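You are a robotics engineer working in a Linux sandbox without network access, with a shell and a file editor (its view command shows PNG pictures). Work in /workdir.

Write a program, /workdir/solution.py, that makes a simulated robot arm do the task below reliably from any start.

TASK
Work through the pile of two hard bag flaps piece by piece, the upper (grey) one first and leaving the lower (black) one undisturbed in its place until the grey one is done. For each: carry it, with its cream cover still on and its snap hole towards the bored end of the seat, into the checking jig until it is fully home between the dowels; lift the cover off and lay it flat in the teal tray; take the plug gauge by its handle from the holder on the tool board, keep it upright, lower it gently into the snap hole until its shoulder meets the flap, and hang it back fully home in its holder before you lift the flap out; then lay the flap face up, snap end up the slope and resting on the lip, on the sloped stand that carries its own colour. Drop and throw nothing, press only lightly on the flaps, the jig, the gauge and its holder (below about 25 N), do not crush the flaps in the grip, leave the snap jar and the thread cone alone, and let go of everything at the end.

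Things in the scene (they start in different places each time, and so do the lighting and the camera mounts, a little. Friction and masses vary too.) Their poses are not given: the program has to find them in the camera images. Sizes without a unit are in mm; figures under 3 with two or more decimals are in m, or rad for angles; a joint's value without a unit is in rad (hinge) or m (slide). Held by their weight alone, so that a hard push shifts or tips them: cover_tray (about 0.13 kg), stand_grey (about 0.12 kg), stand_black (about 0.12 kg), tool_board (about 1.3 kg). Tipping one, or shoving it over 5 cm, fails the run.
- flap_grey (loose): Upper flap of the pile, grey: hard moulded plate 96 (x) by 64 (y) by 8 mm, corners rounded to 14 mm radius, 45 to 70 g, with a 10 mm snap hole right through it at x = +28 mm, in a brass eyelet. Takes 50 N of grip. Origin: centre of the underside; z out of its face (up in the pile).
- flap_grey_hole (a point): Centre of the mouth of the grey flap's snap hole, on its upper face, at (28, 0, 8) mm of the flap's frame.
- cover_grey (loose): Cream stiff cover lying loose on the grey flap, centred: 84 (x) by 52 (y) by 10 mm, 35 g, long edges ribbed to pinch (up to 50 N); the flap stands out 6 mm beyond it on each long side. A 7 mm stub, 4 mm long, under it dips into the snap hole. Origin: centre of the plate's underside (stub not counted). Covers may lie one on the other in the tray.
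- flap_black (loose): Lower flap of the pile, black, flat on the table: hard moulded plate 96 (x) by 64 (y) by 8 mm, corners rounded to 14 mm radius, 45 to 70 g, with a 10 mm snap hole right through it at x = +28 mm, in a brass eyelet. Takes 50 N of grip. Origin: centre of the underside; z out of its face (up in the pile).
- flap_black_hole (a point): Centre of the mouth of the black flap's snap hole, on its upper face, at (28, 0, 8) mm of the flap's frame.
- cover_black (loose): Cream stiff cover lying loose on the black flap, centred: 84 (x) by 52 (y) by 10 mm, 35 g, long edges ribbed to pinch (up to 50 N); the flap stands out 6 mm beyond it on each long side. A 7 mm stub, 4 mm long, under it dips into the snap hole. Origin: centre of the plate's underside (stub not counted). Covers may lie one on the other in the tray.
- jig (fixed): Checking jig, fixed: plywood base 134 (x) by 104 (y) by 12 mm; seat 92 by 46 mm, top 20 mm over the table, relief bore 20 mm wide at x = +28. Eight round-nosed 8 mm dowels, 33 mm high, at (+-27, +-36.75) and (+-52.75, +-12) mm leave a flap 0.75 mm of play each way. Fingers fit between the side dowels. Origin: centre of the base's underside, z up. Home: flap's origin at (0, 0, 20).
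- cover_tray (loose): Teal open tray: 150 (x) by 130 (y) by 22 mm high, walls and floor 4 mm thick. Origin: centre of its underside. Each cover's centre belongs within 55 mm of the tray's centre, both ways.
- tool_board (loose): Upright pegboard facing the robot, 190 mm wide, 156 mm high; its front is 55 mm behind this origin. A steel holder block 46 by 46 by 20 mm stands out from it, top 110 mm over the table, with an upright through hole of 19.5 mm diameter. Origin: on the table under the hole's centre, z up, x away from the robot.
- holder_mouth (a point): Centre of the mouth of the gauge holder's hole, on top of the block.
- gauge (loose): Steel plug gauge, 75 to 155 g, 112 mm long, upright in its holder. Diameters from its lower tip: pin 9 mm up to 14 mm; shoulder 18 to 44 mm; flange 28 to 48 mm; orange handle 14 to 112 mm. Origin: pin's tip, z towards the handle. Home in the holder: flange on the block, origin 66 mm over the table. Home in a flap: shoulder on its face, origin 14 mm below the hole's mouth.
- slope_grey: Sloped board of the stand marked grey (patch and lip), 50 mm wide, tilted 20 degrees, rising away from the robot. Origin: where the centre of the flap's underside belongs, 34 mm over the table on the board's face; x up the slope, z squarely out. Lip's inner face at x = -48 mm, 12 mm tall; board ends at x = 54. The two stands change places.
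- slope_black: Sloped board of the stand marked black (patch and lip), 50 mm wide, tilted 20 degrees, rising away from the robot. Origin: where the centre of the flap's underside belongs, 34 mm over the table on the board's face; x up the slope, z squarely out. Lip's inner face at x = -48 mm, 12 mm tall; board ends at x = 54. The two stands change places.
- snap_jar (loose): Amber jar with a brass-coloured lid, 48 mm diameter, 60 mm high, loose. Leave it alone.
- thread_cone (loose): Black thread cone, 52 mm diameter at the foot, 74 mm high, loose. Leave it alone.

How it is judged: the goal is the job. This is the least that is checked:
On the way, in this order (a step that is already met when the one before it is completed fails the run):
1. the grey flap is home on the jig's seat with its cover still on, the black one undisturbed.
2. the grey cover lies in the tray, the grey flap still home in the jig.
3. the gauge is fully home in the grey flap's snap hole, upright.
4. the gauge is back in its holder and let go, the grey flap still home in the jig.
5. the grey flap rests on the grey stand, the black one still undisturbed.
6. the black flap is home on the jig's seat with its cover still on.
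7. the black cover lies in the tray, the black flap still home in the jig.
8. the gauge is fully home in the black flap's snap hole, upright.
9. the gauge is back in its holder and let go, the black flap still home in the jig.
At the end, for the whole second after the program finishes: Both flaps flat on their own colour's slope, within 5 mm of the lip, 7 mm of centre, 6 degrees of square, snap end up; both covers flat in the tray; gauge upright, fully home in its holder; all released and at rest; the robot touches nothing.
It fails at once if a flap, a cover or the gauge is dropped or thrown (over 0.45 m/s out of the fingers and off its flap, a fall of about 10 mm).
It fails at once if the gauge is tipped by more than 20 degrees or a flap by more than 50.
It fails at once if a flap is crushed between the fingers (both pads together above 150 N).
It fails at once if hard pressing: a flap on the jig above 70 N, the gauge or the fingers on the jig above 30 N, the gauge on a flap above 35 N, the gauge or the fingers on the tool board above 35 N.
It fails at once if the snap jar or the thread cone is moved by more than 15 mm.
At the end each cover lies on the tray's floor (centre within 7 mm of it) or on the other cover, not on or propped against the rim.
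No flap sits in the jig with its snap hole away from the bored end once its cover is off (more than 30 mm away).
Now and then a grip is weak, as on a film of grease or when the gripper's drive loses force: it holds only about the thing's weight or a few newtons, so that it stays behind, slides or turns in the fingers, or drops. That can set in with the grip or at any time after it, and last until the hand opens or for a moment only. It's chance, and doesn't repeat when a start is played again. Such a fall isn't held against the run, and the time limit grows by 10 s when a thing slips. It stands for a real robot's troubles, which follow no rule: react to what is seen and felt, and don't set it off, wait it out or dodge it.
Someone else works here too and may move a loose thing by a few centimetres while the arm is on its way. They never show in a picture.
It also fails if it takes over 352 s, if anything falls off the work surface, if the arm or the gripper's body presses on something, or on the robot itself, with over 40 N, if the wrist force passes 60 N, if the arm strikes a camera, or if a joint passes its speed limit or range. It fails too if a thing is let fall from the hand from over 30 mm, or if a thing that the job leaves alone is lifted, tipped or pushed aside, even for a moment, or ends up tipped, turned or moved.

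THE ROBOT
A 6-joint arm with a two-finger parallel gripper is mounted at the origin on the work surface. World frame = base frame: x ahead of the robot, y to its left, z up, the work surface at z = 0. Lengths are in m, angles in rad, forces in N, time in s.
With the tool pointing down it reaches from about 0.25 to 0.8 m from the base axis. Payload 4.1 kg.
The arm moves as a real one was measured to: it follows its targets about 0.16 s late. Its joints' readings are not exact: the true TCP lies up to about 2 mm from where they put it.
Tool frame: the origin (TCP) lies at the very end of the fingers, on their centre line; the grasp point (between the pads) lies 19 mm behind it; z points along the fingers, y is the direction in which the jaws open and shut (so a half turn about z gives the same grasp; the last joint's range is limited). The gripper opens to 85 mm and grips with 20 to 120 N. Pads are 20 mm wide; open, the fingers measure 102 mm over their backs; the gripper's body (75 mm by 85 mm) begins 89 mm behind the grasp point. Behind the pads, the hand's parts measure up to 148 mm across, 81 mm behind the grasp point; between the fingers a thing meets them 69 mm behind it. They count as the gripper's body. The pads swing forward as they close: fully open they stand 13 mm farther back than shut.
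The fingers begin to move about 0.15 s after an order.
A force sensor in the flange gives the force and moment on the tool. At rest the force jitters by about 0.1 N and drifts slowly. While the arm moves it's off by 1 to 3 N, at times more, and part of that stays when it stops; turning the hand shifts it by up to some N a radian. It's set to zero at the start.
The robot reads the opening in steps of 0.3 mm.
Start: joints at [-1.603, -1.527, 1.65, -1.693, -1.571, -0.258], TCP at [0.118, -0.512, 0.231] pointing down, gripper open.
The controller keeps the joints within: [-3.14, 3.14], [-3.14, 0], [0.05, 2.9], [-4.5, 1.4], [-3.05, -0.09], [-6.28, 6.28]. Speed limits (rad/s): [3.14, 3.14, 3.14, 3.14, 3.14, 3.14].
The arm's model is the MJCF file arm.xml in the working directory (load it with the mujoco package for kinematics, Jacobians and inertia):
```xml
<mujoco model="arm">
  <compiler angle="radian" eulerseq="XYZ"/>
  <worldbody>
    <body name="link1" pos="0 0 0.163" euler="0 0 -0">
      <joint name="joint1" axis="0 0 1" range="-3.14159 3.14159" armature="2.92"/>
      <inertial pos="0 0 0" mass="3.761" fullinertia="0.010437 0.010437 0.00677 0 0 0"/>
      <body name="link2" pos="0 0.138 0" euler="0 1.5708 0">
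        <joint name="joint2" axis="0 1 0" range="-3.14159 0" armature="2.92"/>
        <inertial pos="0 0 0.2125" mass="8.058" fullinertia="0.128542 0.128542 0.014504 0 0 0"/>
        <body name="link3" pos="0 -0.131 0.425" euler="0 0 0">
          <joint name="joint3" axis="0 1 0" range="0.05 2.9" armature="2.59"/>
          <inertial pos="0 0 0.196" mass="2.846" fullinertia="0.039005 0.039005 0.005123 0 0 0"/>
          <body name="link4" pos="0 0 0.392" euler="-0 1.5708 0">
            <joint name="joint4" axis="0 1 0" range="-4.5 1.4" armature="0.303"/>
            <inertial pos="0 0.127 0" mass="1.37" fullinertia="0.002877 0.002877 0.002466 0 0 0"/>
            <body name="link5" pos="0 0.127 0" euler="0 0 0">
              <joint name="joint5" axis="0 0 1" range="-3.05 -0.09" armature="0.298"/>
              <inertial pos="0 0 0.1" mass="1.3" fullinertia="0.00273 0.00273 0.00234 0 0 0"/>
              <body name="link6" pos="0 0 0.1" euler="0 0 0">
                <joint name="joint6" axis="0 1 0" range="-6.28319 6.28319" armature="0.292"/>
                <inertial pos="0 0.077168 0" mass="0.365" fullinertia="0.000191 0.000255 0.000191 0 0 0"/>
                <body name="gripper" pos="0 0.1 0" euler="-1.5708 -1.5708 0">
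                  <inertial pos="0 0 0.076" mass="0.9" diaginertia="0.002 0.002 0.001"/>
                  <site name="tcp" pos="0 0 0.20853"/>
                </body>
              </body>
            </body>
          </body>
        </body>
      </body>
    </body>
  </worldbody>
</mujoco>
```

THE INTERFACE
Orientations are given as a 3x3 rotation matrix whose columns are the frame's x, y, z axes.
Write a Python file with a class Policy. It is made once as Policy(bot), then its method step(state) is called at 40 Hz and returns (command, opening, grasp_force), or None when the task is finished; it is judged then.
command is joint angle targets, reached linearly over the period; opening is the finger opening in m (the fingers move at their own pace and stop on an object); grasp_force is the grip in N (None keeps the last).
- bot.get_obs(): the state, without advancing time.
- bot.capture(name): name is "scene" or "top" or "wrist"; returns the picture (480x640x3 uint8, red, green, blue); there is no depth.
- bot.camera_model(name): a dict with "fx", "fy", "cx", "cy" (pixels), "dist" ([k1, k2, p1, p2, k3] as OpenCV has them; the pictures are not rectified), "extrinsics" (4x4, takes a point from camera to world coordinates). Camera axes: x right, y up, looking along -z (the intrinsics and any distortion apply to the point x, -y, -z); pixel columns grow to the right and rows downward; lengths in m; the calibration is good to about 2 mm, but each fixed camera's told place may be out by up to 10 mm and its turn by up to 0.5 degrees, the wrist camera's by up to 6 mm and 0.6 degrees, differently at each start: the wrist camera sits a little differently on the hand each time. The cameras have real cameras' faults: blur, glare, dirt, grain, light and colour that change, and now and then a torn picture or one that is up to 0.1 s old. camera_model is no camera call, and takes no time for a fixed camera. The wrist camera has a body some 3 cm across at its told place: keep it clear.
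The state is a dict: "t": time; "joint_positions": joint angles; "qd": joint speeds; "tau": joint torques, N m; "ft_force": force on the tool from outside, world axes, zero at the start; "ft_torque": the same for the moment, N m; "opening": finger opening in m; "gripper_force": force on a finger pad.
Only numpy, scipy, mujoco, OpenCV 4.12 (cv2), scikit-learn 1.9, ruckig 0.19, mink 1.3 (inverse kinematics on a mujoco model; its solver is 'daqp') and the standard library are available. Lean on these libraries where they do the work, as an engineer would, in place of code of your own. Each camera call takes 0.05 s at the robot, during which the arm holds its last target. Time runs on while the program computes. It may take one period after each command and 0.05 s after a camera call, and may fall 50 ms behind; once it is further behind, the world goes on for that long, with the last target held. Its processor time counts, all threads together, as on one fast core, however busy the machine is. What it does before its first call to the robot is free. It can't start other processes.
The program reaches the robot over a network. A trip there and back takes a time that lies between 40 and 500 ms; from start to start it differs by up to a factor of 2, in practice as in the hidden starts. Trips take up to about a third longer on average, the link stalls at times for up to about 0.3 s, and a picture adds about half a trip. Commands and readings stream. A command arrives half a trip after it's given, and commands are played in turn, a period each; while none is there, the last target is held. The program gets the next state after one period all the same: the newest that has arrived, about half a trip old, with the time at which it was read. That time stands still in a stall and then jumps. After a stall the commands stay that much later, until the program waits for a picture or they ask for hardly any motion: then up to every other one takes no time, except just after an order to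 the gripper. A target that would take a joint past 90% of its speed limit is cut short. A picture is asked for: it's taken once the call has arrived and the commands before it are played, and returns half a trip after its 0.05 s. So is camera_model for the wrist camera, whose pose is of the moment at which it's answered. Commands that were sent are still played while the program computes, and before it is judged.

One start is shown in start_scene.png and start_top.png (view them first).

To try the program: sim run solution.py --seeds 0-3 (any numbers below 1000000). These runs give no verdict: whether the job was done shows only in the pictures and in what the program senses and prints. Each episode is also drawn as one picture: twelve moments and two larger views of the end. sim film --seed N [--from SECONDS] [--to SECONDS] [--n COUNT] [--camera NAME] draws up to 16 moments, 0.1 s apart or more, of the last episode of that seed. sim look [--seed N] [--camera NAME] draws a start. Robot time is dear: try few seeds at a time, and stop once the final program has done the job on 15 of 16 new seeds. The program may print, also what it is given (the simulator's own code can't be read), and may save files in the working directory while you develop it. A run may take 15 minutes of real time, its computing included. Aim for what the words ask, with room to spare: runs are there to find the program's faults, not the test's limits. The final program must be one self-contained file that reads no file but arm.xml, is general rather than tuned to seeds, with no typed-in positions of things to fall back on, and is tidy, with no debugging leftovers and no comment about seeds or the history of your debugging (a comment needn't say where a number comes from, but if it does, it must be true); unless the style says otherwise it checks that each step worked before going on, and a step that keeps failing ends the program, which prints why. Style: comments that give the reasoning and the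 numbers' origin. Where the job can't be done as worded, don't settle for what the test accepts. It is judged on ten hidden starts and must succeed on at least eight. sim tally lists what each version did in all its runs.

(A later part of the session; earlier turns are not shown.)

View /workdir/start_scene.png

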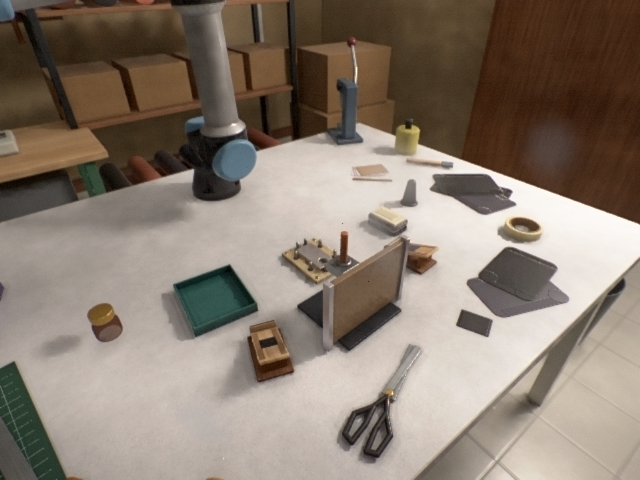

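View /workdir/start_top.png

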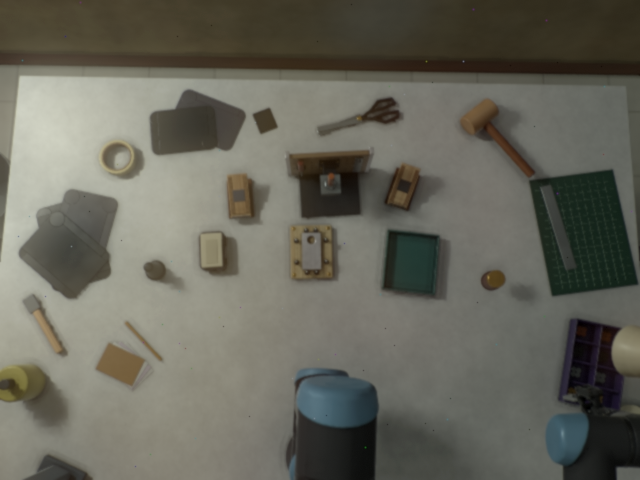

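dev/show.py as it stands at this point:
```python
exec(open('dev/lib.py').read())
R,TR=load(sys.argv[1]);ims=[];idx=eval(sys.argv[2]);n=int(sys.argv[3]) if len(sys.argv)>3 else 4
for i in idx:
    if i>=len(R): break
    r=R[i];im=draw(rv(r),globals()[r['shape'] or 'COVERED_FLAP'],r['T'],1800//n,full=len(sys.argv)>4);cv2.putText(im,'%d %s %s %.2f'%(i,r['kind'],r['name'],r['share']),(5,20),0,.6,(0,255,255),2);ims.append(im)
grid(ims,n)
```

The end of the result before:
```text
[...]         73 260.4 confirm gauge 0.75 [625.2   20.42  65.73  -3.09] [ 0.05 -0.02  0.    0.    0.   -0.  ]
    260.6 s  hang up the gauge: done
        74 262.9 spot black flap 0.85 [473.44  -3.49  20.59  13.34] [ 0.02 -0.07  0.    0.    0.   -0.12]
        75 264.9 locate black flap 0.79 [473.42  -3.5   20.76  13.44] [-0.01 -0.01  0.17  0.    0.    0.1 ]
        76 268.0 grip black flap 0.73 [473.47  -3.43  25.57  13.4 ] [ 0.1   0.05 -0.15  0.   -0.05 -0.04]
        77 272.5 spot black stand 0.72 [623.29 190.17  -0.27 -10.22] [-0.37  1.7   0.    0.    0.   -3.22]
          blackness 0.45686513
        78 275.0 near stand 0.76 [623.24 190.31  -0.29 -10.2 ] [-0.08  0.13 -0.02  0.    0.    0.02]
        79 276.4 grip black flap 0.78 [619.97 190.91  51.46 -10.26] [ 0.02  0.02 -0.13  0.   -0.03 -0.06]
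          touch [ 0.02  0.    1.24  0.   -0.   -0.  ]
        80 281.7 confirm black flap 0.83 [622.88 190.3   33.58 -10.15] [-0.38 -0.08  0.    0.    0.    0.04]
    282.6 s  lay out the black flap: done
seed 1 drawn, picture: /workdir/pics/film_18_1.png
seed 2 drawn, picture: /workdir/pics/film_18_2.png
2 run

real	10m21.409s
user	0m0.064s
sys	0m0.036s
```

```bash
cd /workdir; python dev/show.py 219820 "[20,21,22,23,24,25]" 3; cat > dev/tr.py <<'E'
exec(open('dev/lib.py').read())
R,TR=load(sys.argv[1]);a,b,n=map(float,sys.argv[2:5])
for r in TR[(TR[:,0]>a)&(TR[:,0]<b)][::int(n)]: print('%.2f'%r[0],r[1:4]*1e3,'cmd z %.2f'%(r[11]*1e3),r[4:7],'%.1f %.1f'%(r[7]*1e3,r[8]),r[12:15])
E
python dev/tr.py 219820 61.5 67 6; sim film --seed 2 --from 146.5 --to 150 --n 8 --camera wrist
```

View /workdir/pics/m.png

View /workdir/pics/film_18_2.png

```text
61.51 [ 492.569 -261.404   12.504] cmd z 11.74 [-0.612 -0.483 -0.01 ] 51.6 5.3 [ 0.108  0.019 -0.022]
61.66 [ 492.573 -261.424   12.2  ] cmd z 11.55 [-0.721  0.218  0.2  ] 51.6 5.3 [ 0.102  0.025 -0.013]
61.81 [ 492.579 -261.446   11.864] cmd z 11.55 [-0.328  0.152  0.291] 51.6 5.3 [ 0.09   0.009 -0.008]
61.96 [ 492.574 -261.459   11.593] cmd z 11.50 [-0.373  0.081  0.266] 51.6 5.3 [ 0.091  0.021 -0.007]
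62.10 [ 492.575 -261.46    11.528] cmd z 9.08 [-0.407  0.216  0.452] 51.6 5.3 [ 0.084  0.029 -0.012]
62.23 [ 492.585 -261.464   11.484] cmd z 6.44 [-0.342  0.146  0.383] 51.6 5.3 [0.092 0.036 0.008]
62.41 [ 492.63  -261.589    9.735] cmd z 6.35 [ 0.146  0.442 -0.213] 51.6 5.3 [0.096 0.024 0.007]
62.56 [ 492.587 -261.69     7.235] cmd z 6.35 [ 0.046 -0.056  0.346] 51.6 5.3 [0.097 0.022 0.001]
62.70 [ 492.608 -261.737    6.487] cmd z 6.35 [0.101 0.085 0.171] 51.6 5.3 [0.09  0.018 0.001]
62.86 [ 492.619 -261.755    6.345] cmd z 6.35 [0.216 0.079 0.061] 51.6 5.3 [0.111 0.012 0.001]
62.99 [ 492.622 -261.758    6.33 ] cmd z 6.15 [0.527 0.007 0.028] 51.6 5.3 [0.101 0.015 0.009]
63.14 [ 492.62  -261.756    6.315] cmd z 5.95 [ 0.513  0.078 -0.254] 51.6 5.3 [0.107 0.02  0.002]
63.31 [ 492.628 -261.763    6.181] cmd z 5.75 [ 0.811 -0.319 -0.11 ] 51.6 5.3 [0.107 0.024 0.015]
63.45 [ 492.629 -261.772    5.991] cmd z 5.55 [ 0.571  0.062 -0.25 ] 51.6 5.3 [0.106 0.016 0.013]
63.60 [ 492.628 -261.789    5.792] cmd z 5.35 [ 0.566 -0.036 -0.277] 51.6 5.3 [0.108 0.008 0.002]
63.74 [ 492.627 -261.796    5.596] cmd z 5.15 [ 0.729 -0.284 -0.002] 51.6 5.3 [0.098 0.012 0.015]
63.91 [ 492.629 -261.806    5.374] cmd z 4.95 [ 0.538  0.442 -0.119] 51.6 5.3 [ 0.1    0.012 -0.001]
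64.05 [ 492.631 -261.825    5.189] cmd z 4.76 [ 0.533  0.189 -0.285] 51.6 5.3 [0.112 0.024 0.014]
64.21 [ 492.632 -261.835    4.981] cmd z 4.56 [ 0.427 -0.037 -0.171] 51.6 5.3 [0.098 0.017 0.024]
64.36 [ 492.67  -261.867    4.842] cmd z 4.39 [0.239 0.205 0.949] 51.6 5.4 [ 0.122  0.072 -0.   ]
64.50 [ 492.673 -261.897    4.669] cmd z 4.23 [ 0.399 -0.212  1.151] 51.6 5.4 [0.089 0.07  0.001]
64.66 [ 492.681 -261.912    4.486] cmd z 4.06 [0.279 0.077 1.403] 51.6 5.4 [0.105 0.068 0.012]
64.81 [ 492.678 -261.927    4.32 ] cmd z 3.87 [0.276 0.077 1.257] 51.6 5.5 [0.087 0.075 0.006]
64.96 [ 492.677 -261.935    4.147] cmd z 3.70 [0.366 0.105 1.561] 51.6 5.5 [0.072 0.069 0.018]
65.11 [ 492.676 -261.948    3.973] cmd z 3.52 [0.052 0.407 1.242] 51.6 5.5 [ 0.09   0.068 -0.003]
65.26 [ 492.683 -261.957    3.802] cmd z 3.35 [0.31  0.336 1.418] 51.6 5.5 [0.085 0.066 0.008]
65.39 [ 492.687 -261.966    3.648] cmd z 3.20 [0.339 0.43  1.171] 51.6 5.6 [ 0.082  0.065 -0.001]
65.56 [ 492.684 -261.976    3.439] cmd z 2.99 [0.29  0.551 1.137] 51.6 5.6 [0.084 0.057 0.001]
65.71 [ 492.691 -261.982    3.282] cmd z 2.83 [-0.05   0.643  1.442] 51.6 5.6 [ 0.096  0.067 -0.017]
65.83 [ 492.688 -261.988    3.128] cmd z 2.68 [-0.447  0.594  1.284] 51.6 5.3 [ 0.085  0.076 -0.016]
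66.01 [ 492.688 -262.005    2.924] cmd z 2.49 [0.028 0.331 0.927] 51.6 5.3 [ 0.09   0.063 -0.015]
66.16 [ 492.693 -262.018    2.762] cmd z 2.31 [-0.128  0.291  1.133] 51.6 5.3 [ 0.09   0.077 -0.001]
66.31 [ 492.697 -262.03     2.592] cmd z 2.14 [-0.043  0.244  1.159] 51.6 5.3 [ 0.09   0.076 -0.021]
66.46 [ 492.693 -262.035    2.404] cmd z 2.06 [-0.406  0.289  1.075] 51.6 5.3 [ 0.074  0.077 -0.016]
66.61 [ 492.697 -262.038    2.232] cmd z 2.06 [-0.423  0.435  1.202] 51.6 5.3 [ 0.086  0.072 -0.002]
66.74 [ 492.697 -262.042    2.129] cmd z 2.23 [-0.285  0.524  1.118] 51.6 5.3 [ 0.078  0.061 -0.021]
66.90 [ 492.693 -262.052    2.108] cmd z 6.14 [-0.401  0.518  1.026] 51.6 5.3 [0.1   0.076 0.003]
picture: /workdir/pics/part_0_2.png
```

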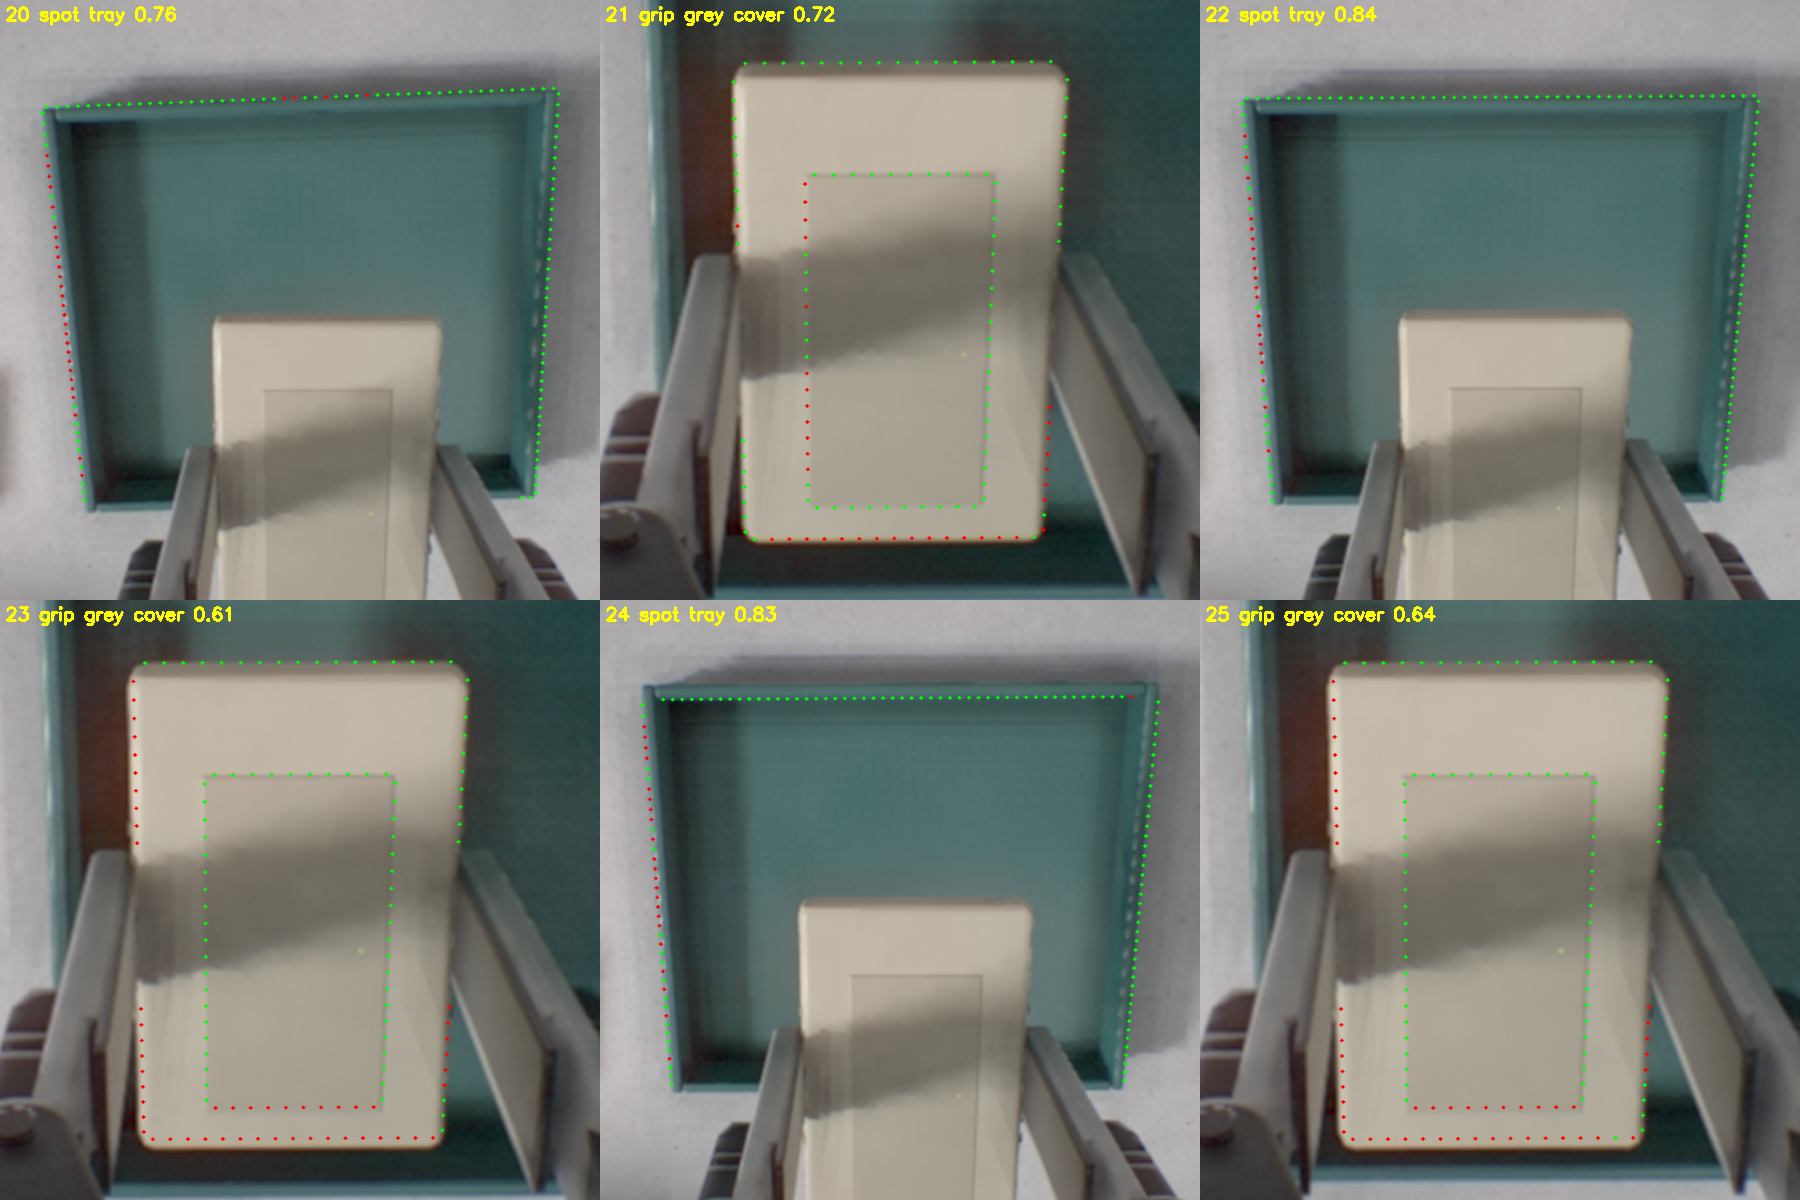

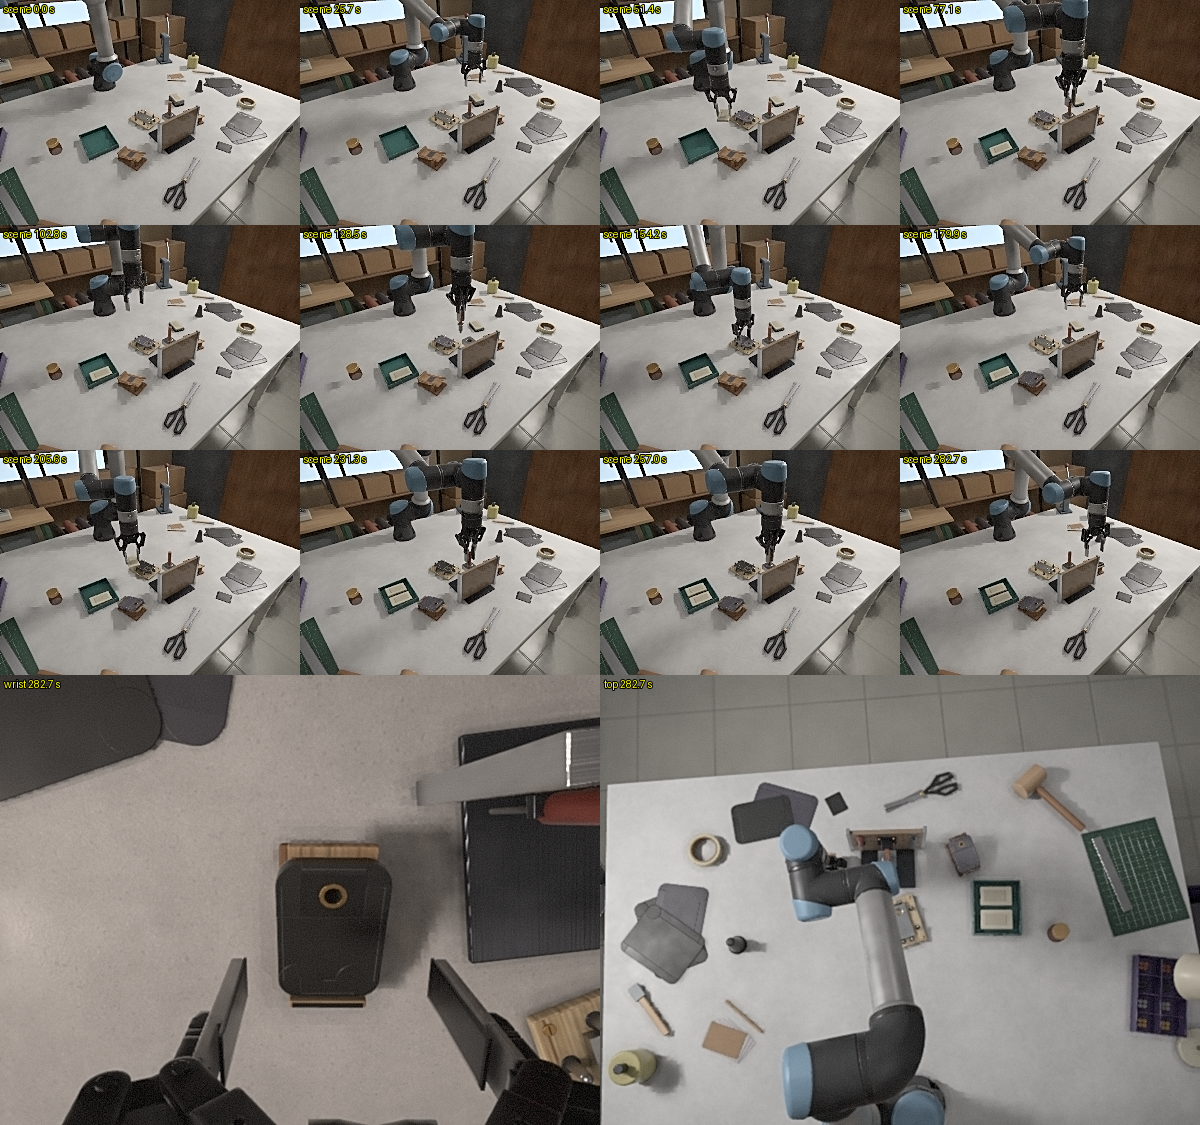

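```bash
cd /workdir; python dev/tr.py 219820 48.8 58 8 | cut -c1-110; python dev/tr.py 219820 67 113 150 | cut -c1-110; ulimit -f; ls -la data/run*
```

View /workdir/pics/part_0_2.png

```text
48.82 [479.119 -10.595  34.873] cmd z 26.61 [1.476 3.443 0.562] 66.0 0.0 [ 0.023 -0.018  0.068]
49.02 [479.087 -10.593  30.2  ] cmd z 26.50 [1.799 2.982 0.471] 66.0 0.0 [ 0.032 -0.007  0.07 ]
49.22 [479.025 -10.585  26.932] cmd z 26.50 [1.757 3.922 0.598] 66.0 0.0 [0.029 0.    0.06 ]
49.40 [479.052 -10.593  26.54 ] cmd z 26.50 [1.774 3.74  0.168] 66.0 0.0 [ 0.008 -0.004  0.064]
49.62 [479.06  -10.59   26.499] cmd z 26.50 [1.716 3.632 0.236] 66.0 0.0 [ 0.004 -0.002  0.068]
49.80 [479.064 -10.591  26.5  ] cmd z 26.50 [1.749 3.751 0.149] 64.5 0.0 [ 0.013 -0.029  0.067]
50.01 [479.462 -10.711  26.919] cmd z 26.66 [0.822 3.938 7.293] 49.8 31.1 [0.069 0.125 0.068]
50.21 [479.078 -10.602  26.533] cmd z 30.63 [1.292 3.615 1.014] 51.8 3.7 [-0.002 -0.035  0.061]
50.42 [478.993 -10.579  27.539] cmd z 31.50 [1.614 3.465 0.624] 51.6 5.3 [ 0.021 -0.026  0.058]
50.62 [479.071 -10.594  30.7  ] cmd z 31.50 [1.817 2.973 0.732] 51.6 5.3 [ 0.017 -0.011  0.073]
50.80 [479.078 -10.596  31.399] cmd z 31.50 [1.834 3.189 0.507] 51.6 5.3 [ 0.015 -0.012  0.051]
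51.31 [479.039 -10.587  31.471] cmd z 35.08 [1.776 3.322 0.251] 51.6 5.3 [ 0.017 -0.015  0.067]
51.48 [478.993 -10.579  31.578] cmd z 60.78 [1.828 3.557 0.01 ] 51.6 5.3 [ 0.025 -0.006  0.072]
51.71 [478.865 -10.546  41.438] cmd z 79.15 [ 2.029  4.791 -0.81 ] 51.6 5.3 [0.037 0.014 0.08 ]
51.90 [479.283 -10.66   65.218] cmd z 79.74 [1.309 3.325 0.038] 51.6 5.3 [0.023 0.007 0.07 ]
52.11 [479.224 -10.671  78.161] cmd z 79.74 [ 1.489  3.507 -0.11 ] 51.6 5.3 [0.023 0.003 0.065]
52.32 [478.551 -15.742  79.599] cmd z 79.74 [ 1.811  4.515 -0.32 ] 51.6 5.3 [ 0.114 -0.016  0.063]
52.52 [476.162 -40.64   79.717] cmd z 79.74 [1.668 3.731 0.386] 51.6 5.3 [ 0.07  -0.015  0.056]
52.72 [472.389 -79.134  79.726] cmd z 79.74 [0.474 3.411 0.103] 51.6 5.3 [ 0.014 -0.014  0.053]
52.92 [ 468.291 -119.437   79.728] cmd z 79.74 [ 1.286  2.607 -0.397] 51.6 5.3 [0.017 0.002 0.038]
53.12 [ 464.235 -158.998   79.73 ] cmd z 79.74 [ 1.406  1.713 -0.703] 51.6 5.3 [-0.001 -0.002  0.027]
53.31 [ 460.291 -197.731   79.747] cmd z 79.74 [0.231 0.281 0.401] 51.6 5.3 [-0.04   0.     0.006]
53.52 [ 456.794 -229.908   79.703] cmd z 79.74 [-0.452 -0.079 -0.629] 51.6 5.3 [-0.105  0.005 -0.012]
53.72 [ 455.634 -239.679   79.681] cmd z 79.74 [-0.158  0.199  0.013] 51.6 5.3 [-0.049 -0.002 -0.012]
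53.90 [ 455.521 -240.739   79.698] cmd z 79.74 [-0.412 -0.339 -0.008] 51.6 5.3 [-0.002  0.014 -0.005]
54.53 [ 455.513 -240.871   79.711] cmd z 79.74 [-0.226 -0.16  -0.289] 51.6 5.3 [-0.004  0.022 -0.008]
54.72 [ 455.517 -240.872   79.71 ] cmd z 79.74 [-0.352 -0.101  0.033] 51.6 5.3 [-0.001 -0.007 -0.004]
54.92 [ 459.474 -243.177   79.707] cmd z 79.74 [-1.377  0.631 -0.718] 51.6 5.3 [0.052 0.093 0.002]
55.14 [ 480.04  -254.975   79.806] cmd z 78.67 [ 0.156  1.217 -0.194] 51.6 5.3 [ 0.057 -0.051  0.001]
55.34 [ 491.044 -261.057   79.628] cmd z 57.79 [0.39  0.259 0.221] 51.6 5.3 [ 0.071 -0.016 -0.004]
55.54 [ 492.675 -262.028   72.778] cmd z 31.89 [-0.08   0.008  1.335] 51.6 5.3 [ 0.083  0.018 -0.004]
55.74 [ 492.783 -262.099   48.886] cmd z 28.59 [-0.396  0.445  0.07 ] 51.6 5.3 [0.101 0.025 0.006]
55.93 [ 492.575 -261.941   31.954] cmd z 28.59 [-0.108  0.718 -0.551] 51.6 5.3 [ 0.087  0.012 -0.005]
56.12 [ 492.612 -261.965   28.863] cmd z 28.59 [0.196 0.876 0.109] 51.6 5.3 [0.098 0.008 0.01 ]
56.34 [ 492.644 -261.984   28.573] cmd z 28.59 [-0.143  0.803  0.5  ] 51.6 5.3 [0.103 0.014 0.001]
56.83 [ 492.651 -261.99    28.559] cmd z 25.81 [0.125 0.977 0.295] 51.6 5.3 [ 0.107  0.021 -0.   ]
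57.03 [ 492.675 -261.962   28.176] cmd z 20.70 [-0.243  0.966  0.462] 51.6 5.3 [ 0.091  0.022 -0.007]
57.23 [ 492.577 -261.399   23.883] cmd z 20.53 [-0.381  1.116 -0.296] 51.6 5.3 [0.107 0.018 0.002]
57.43 [ 492.477 -260.978   20.881] cmd z 20.53 [0.2   0.888 0.363] 51.6 5.3 [0.091 0.007 0.007]
57.63 [ 492.496 -260.95    20.531] cmd z 20.53 [-0.004  1.068  0.588] 51.6 5.3 [ 0.093  0.012 -0.018]
57.83 [ 492.498 -260.948   20.503] cmd z 20.11 [0.139 1.29  0.688] 51.6 5.3 [ 0.096  0.02  -0.01 ]
67.01 [ 492.687 -262.042    2.142] cmd z 11.02 [-0.366  0.492  0.402] 51.6 5.2 [ 0.077  0.018 -0.017]
71.16 [ 492.564 -261.686   34.498] cmd z 28.56 [ 0.727 -0.798 -0.772] 51.6 5.3 [0.109 0.023 0.009]
75.19 [ 493.056 -261.76    16.383] cmd z 15.59 [0.107 0.333 0.407] 51.6 5.3 [0.112 0.017 0.007]
78.94 [ 493.15  -262.359    5.81 ] cmd z 5.37 [0.164 0.079 0.007] 51.6 5.3 [0.1   0.023 0.006]
82.62 [ 492.817 -261.963   22.895] cmd z 34.14 [-0.599  0.398  0.55 ] 51.6 5.3 [0.099 0.03  0.001]
87.14 [ 492.525 -258.2     28.519] cmd z 27.23 [-0.431  0.012  0.009] 51.6 5.3 [ 0.095  0.038 -0.017]
90.89 [ 492.436 -257.611   14.616] cmd z 13.86 [ 0.036  0.236 -0.259] 51.6 5.3 [0.101 0.016 0.003]
94.64 [ 492.524 -258.172    4.734] cmd z 4.32 [-0.16   0.017  0.767] 51.6 5.3 [ 0.091  0.024 -0.011]
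98.39 [ 492.715 -258.362   77.216] cmd z 79.74 [-0.009  0.141  0.734] 51.6 5.3 [ 0.09   0.027 -0.009]
102.84 [ 493.047 -261.598   20.459] cmd z 20.46 [-0.016 -0.194 -0.092] 51.6 5.3 [ 0.098  0.013 -0.003]
106.58 [ 493.112 -262.037   12.749] cmd z 11.95 [-0.377  0.439  0.06 ] 51.6 5.3 [ 0.104  0.04  -0.002]
110.34 [ 493.194 -262.549    3.69 ] cmd z 3.27 [ 0.02  -0.236  0.505] 51.6 5.3 [ 0.082  0.014 -0.005]
unlimited
-rw-r--r-- 1 agent agent 21734987 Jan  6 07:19 data/run_219820.pkl
-rw-r--r-- 1 agent agent 67108864 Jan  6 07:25 data/run_234756.pkl
```

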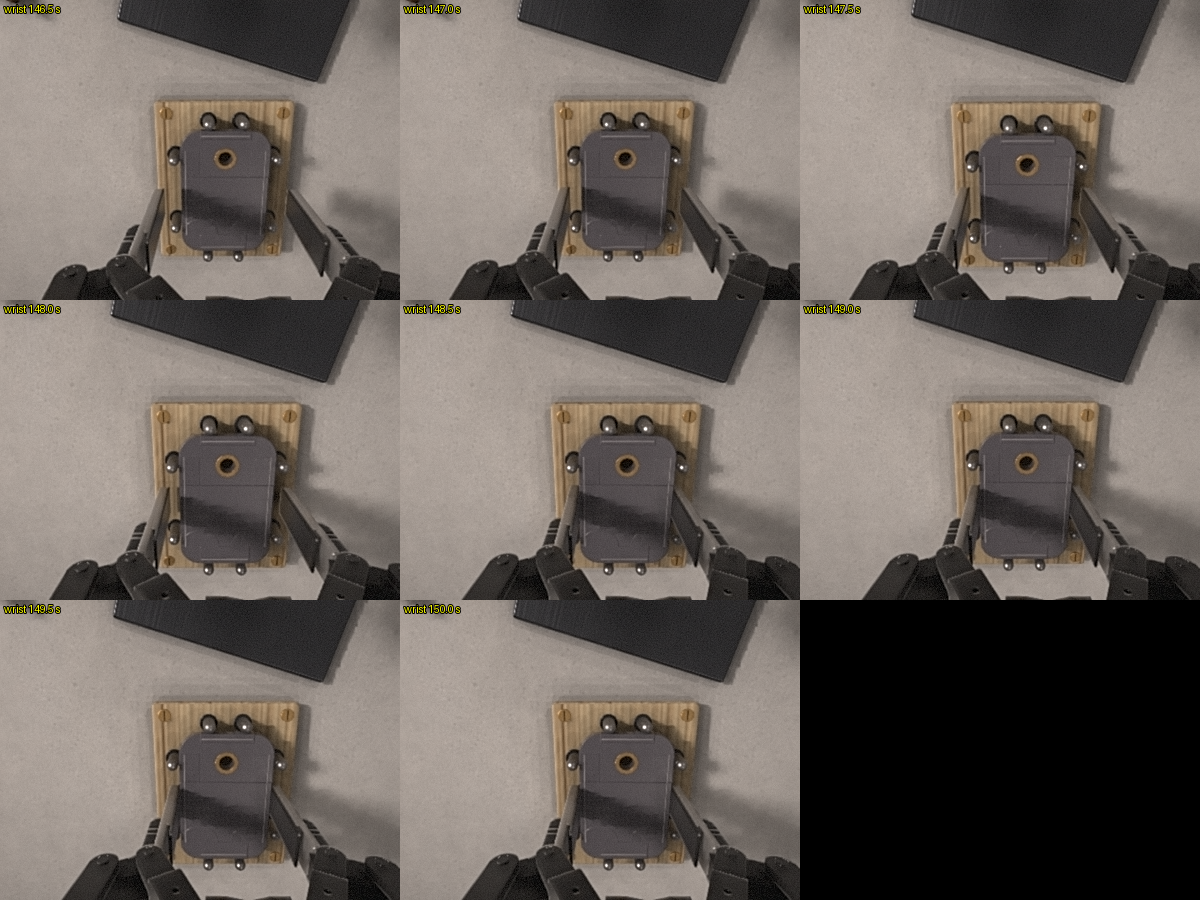

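```bash
cd /workdir; cat > dev/t6.py <<'E'
exec(open('dev/lib.py').read())
import os
if os.path.getsize('data/run_234756.pkl')==67108864:
    u=pickle._Unpickler(open('data/run_234756.pkl','rb'))
    try: u.load()
    except Exception as e: print(e)
    R=[v for v in u.memo.values() if isinstance(v,dict) and 'share' in v];print(len(R));pickle.dump((R,None),open('data/run_s2.pkl','wb'))
R,_=load('s2')
for i in (14,15,19,43,48,51,55,56):
    r=R[i];v=rv(r);S=globals()[r['shape']]
    print(i,[(so(offset(r['exp'],T))[[0,1,2,3,4]].round(1),round(q,2)) for T,q in [fit(S,r['exp'],[v],np.r_[3*MM,MM,5*MM,1*DEG,5*DEG,DEG],(8,5,3,2))]])
E
python dev/t6.py; cp data/run_219820.pkl data/run_s1.pkl; python dev/show.py s2 "[26,27,28,36,37,38,39,43,49,50,64,65]" 4
```

View /workdir/pics/m.png

```text

77
14 [(array([ 0.2, -0. , -0.3,  0.1, -0.8]), np.float64(0.66))]
15 [(array([-0.2,  0. , -0.2,  0.3, -0.6]), np.float64(0.72))]
19 [(array([-0.8, -0.3, -1.8,  0.3,  1. ]), np.float64(0.87))]
43 [(array([-0.3,  0.2, -5.1,  1.1,  0.6]), np.float64(0.84))]
48 [(array([-0.8,  0.1, -0.5, -0.1,  1.3]), np.float64(0.82))]
51 [(array([ 0.1, -0.1,  0.6,  0.1,  0.7]), np.float64(0.77))]
55 [(array([ 0. , -0. , -0.5,  0. , -0.5]), np.float64(0.71))]
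56 [(array([-0.2,  0. , -0.5,  0.3, -0.4]), np.float64(0.73))]
```

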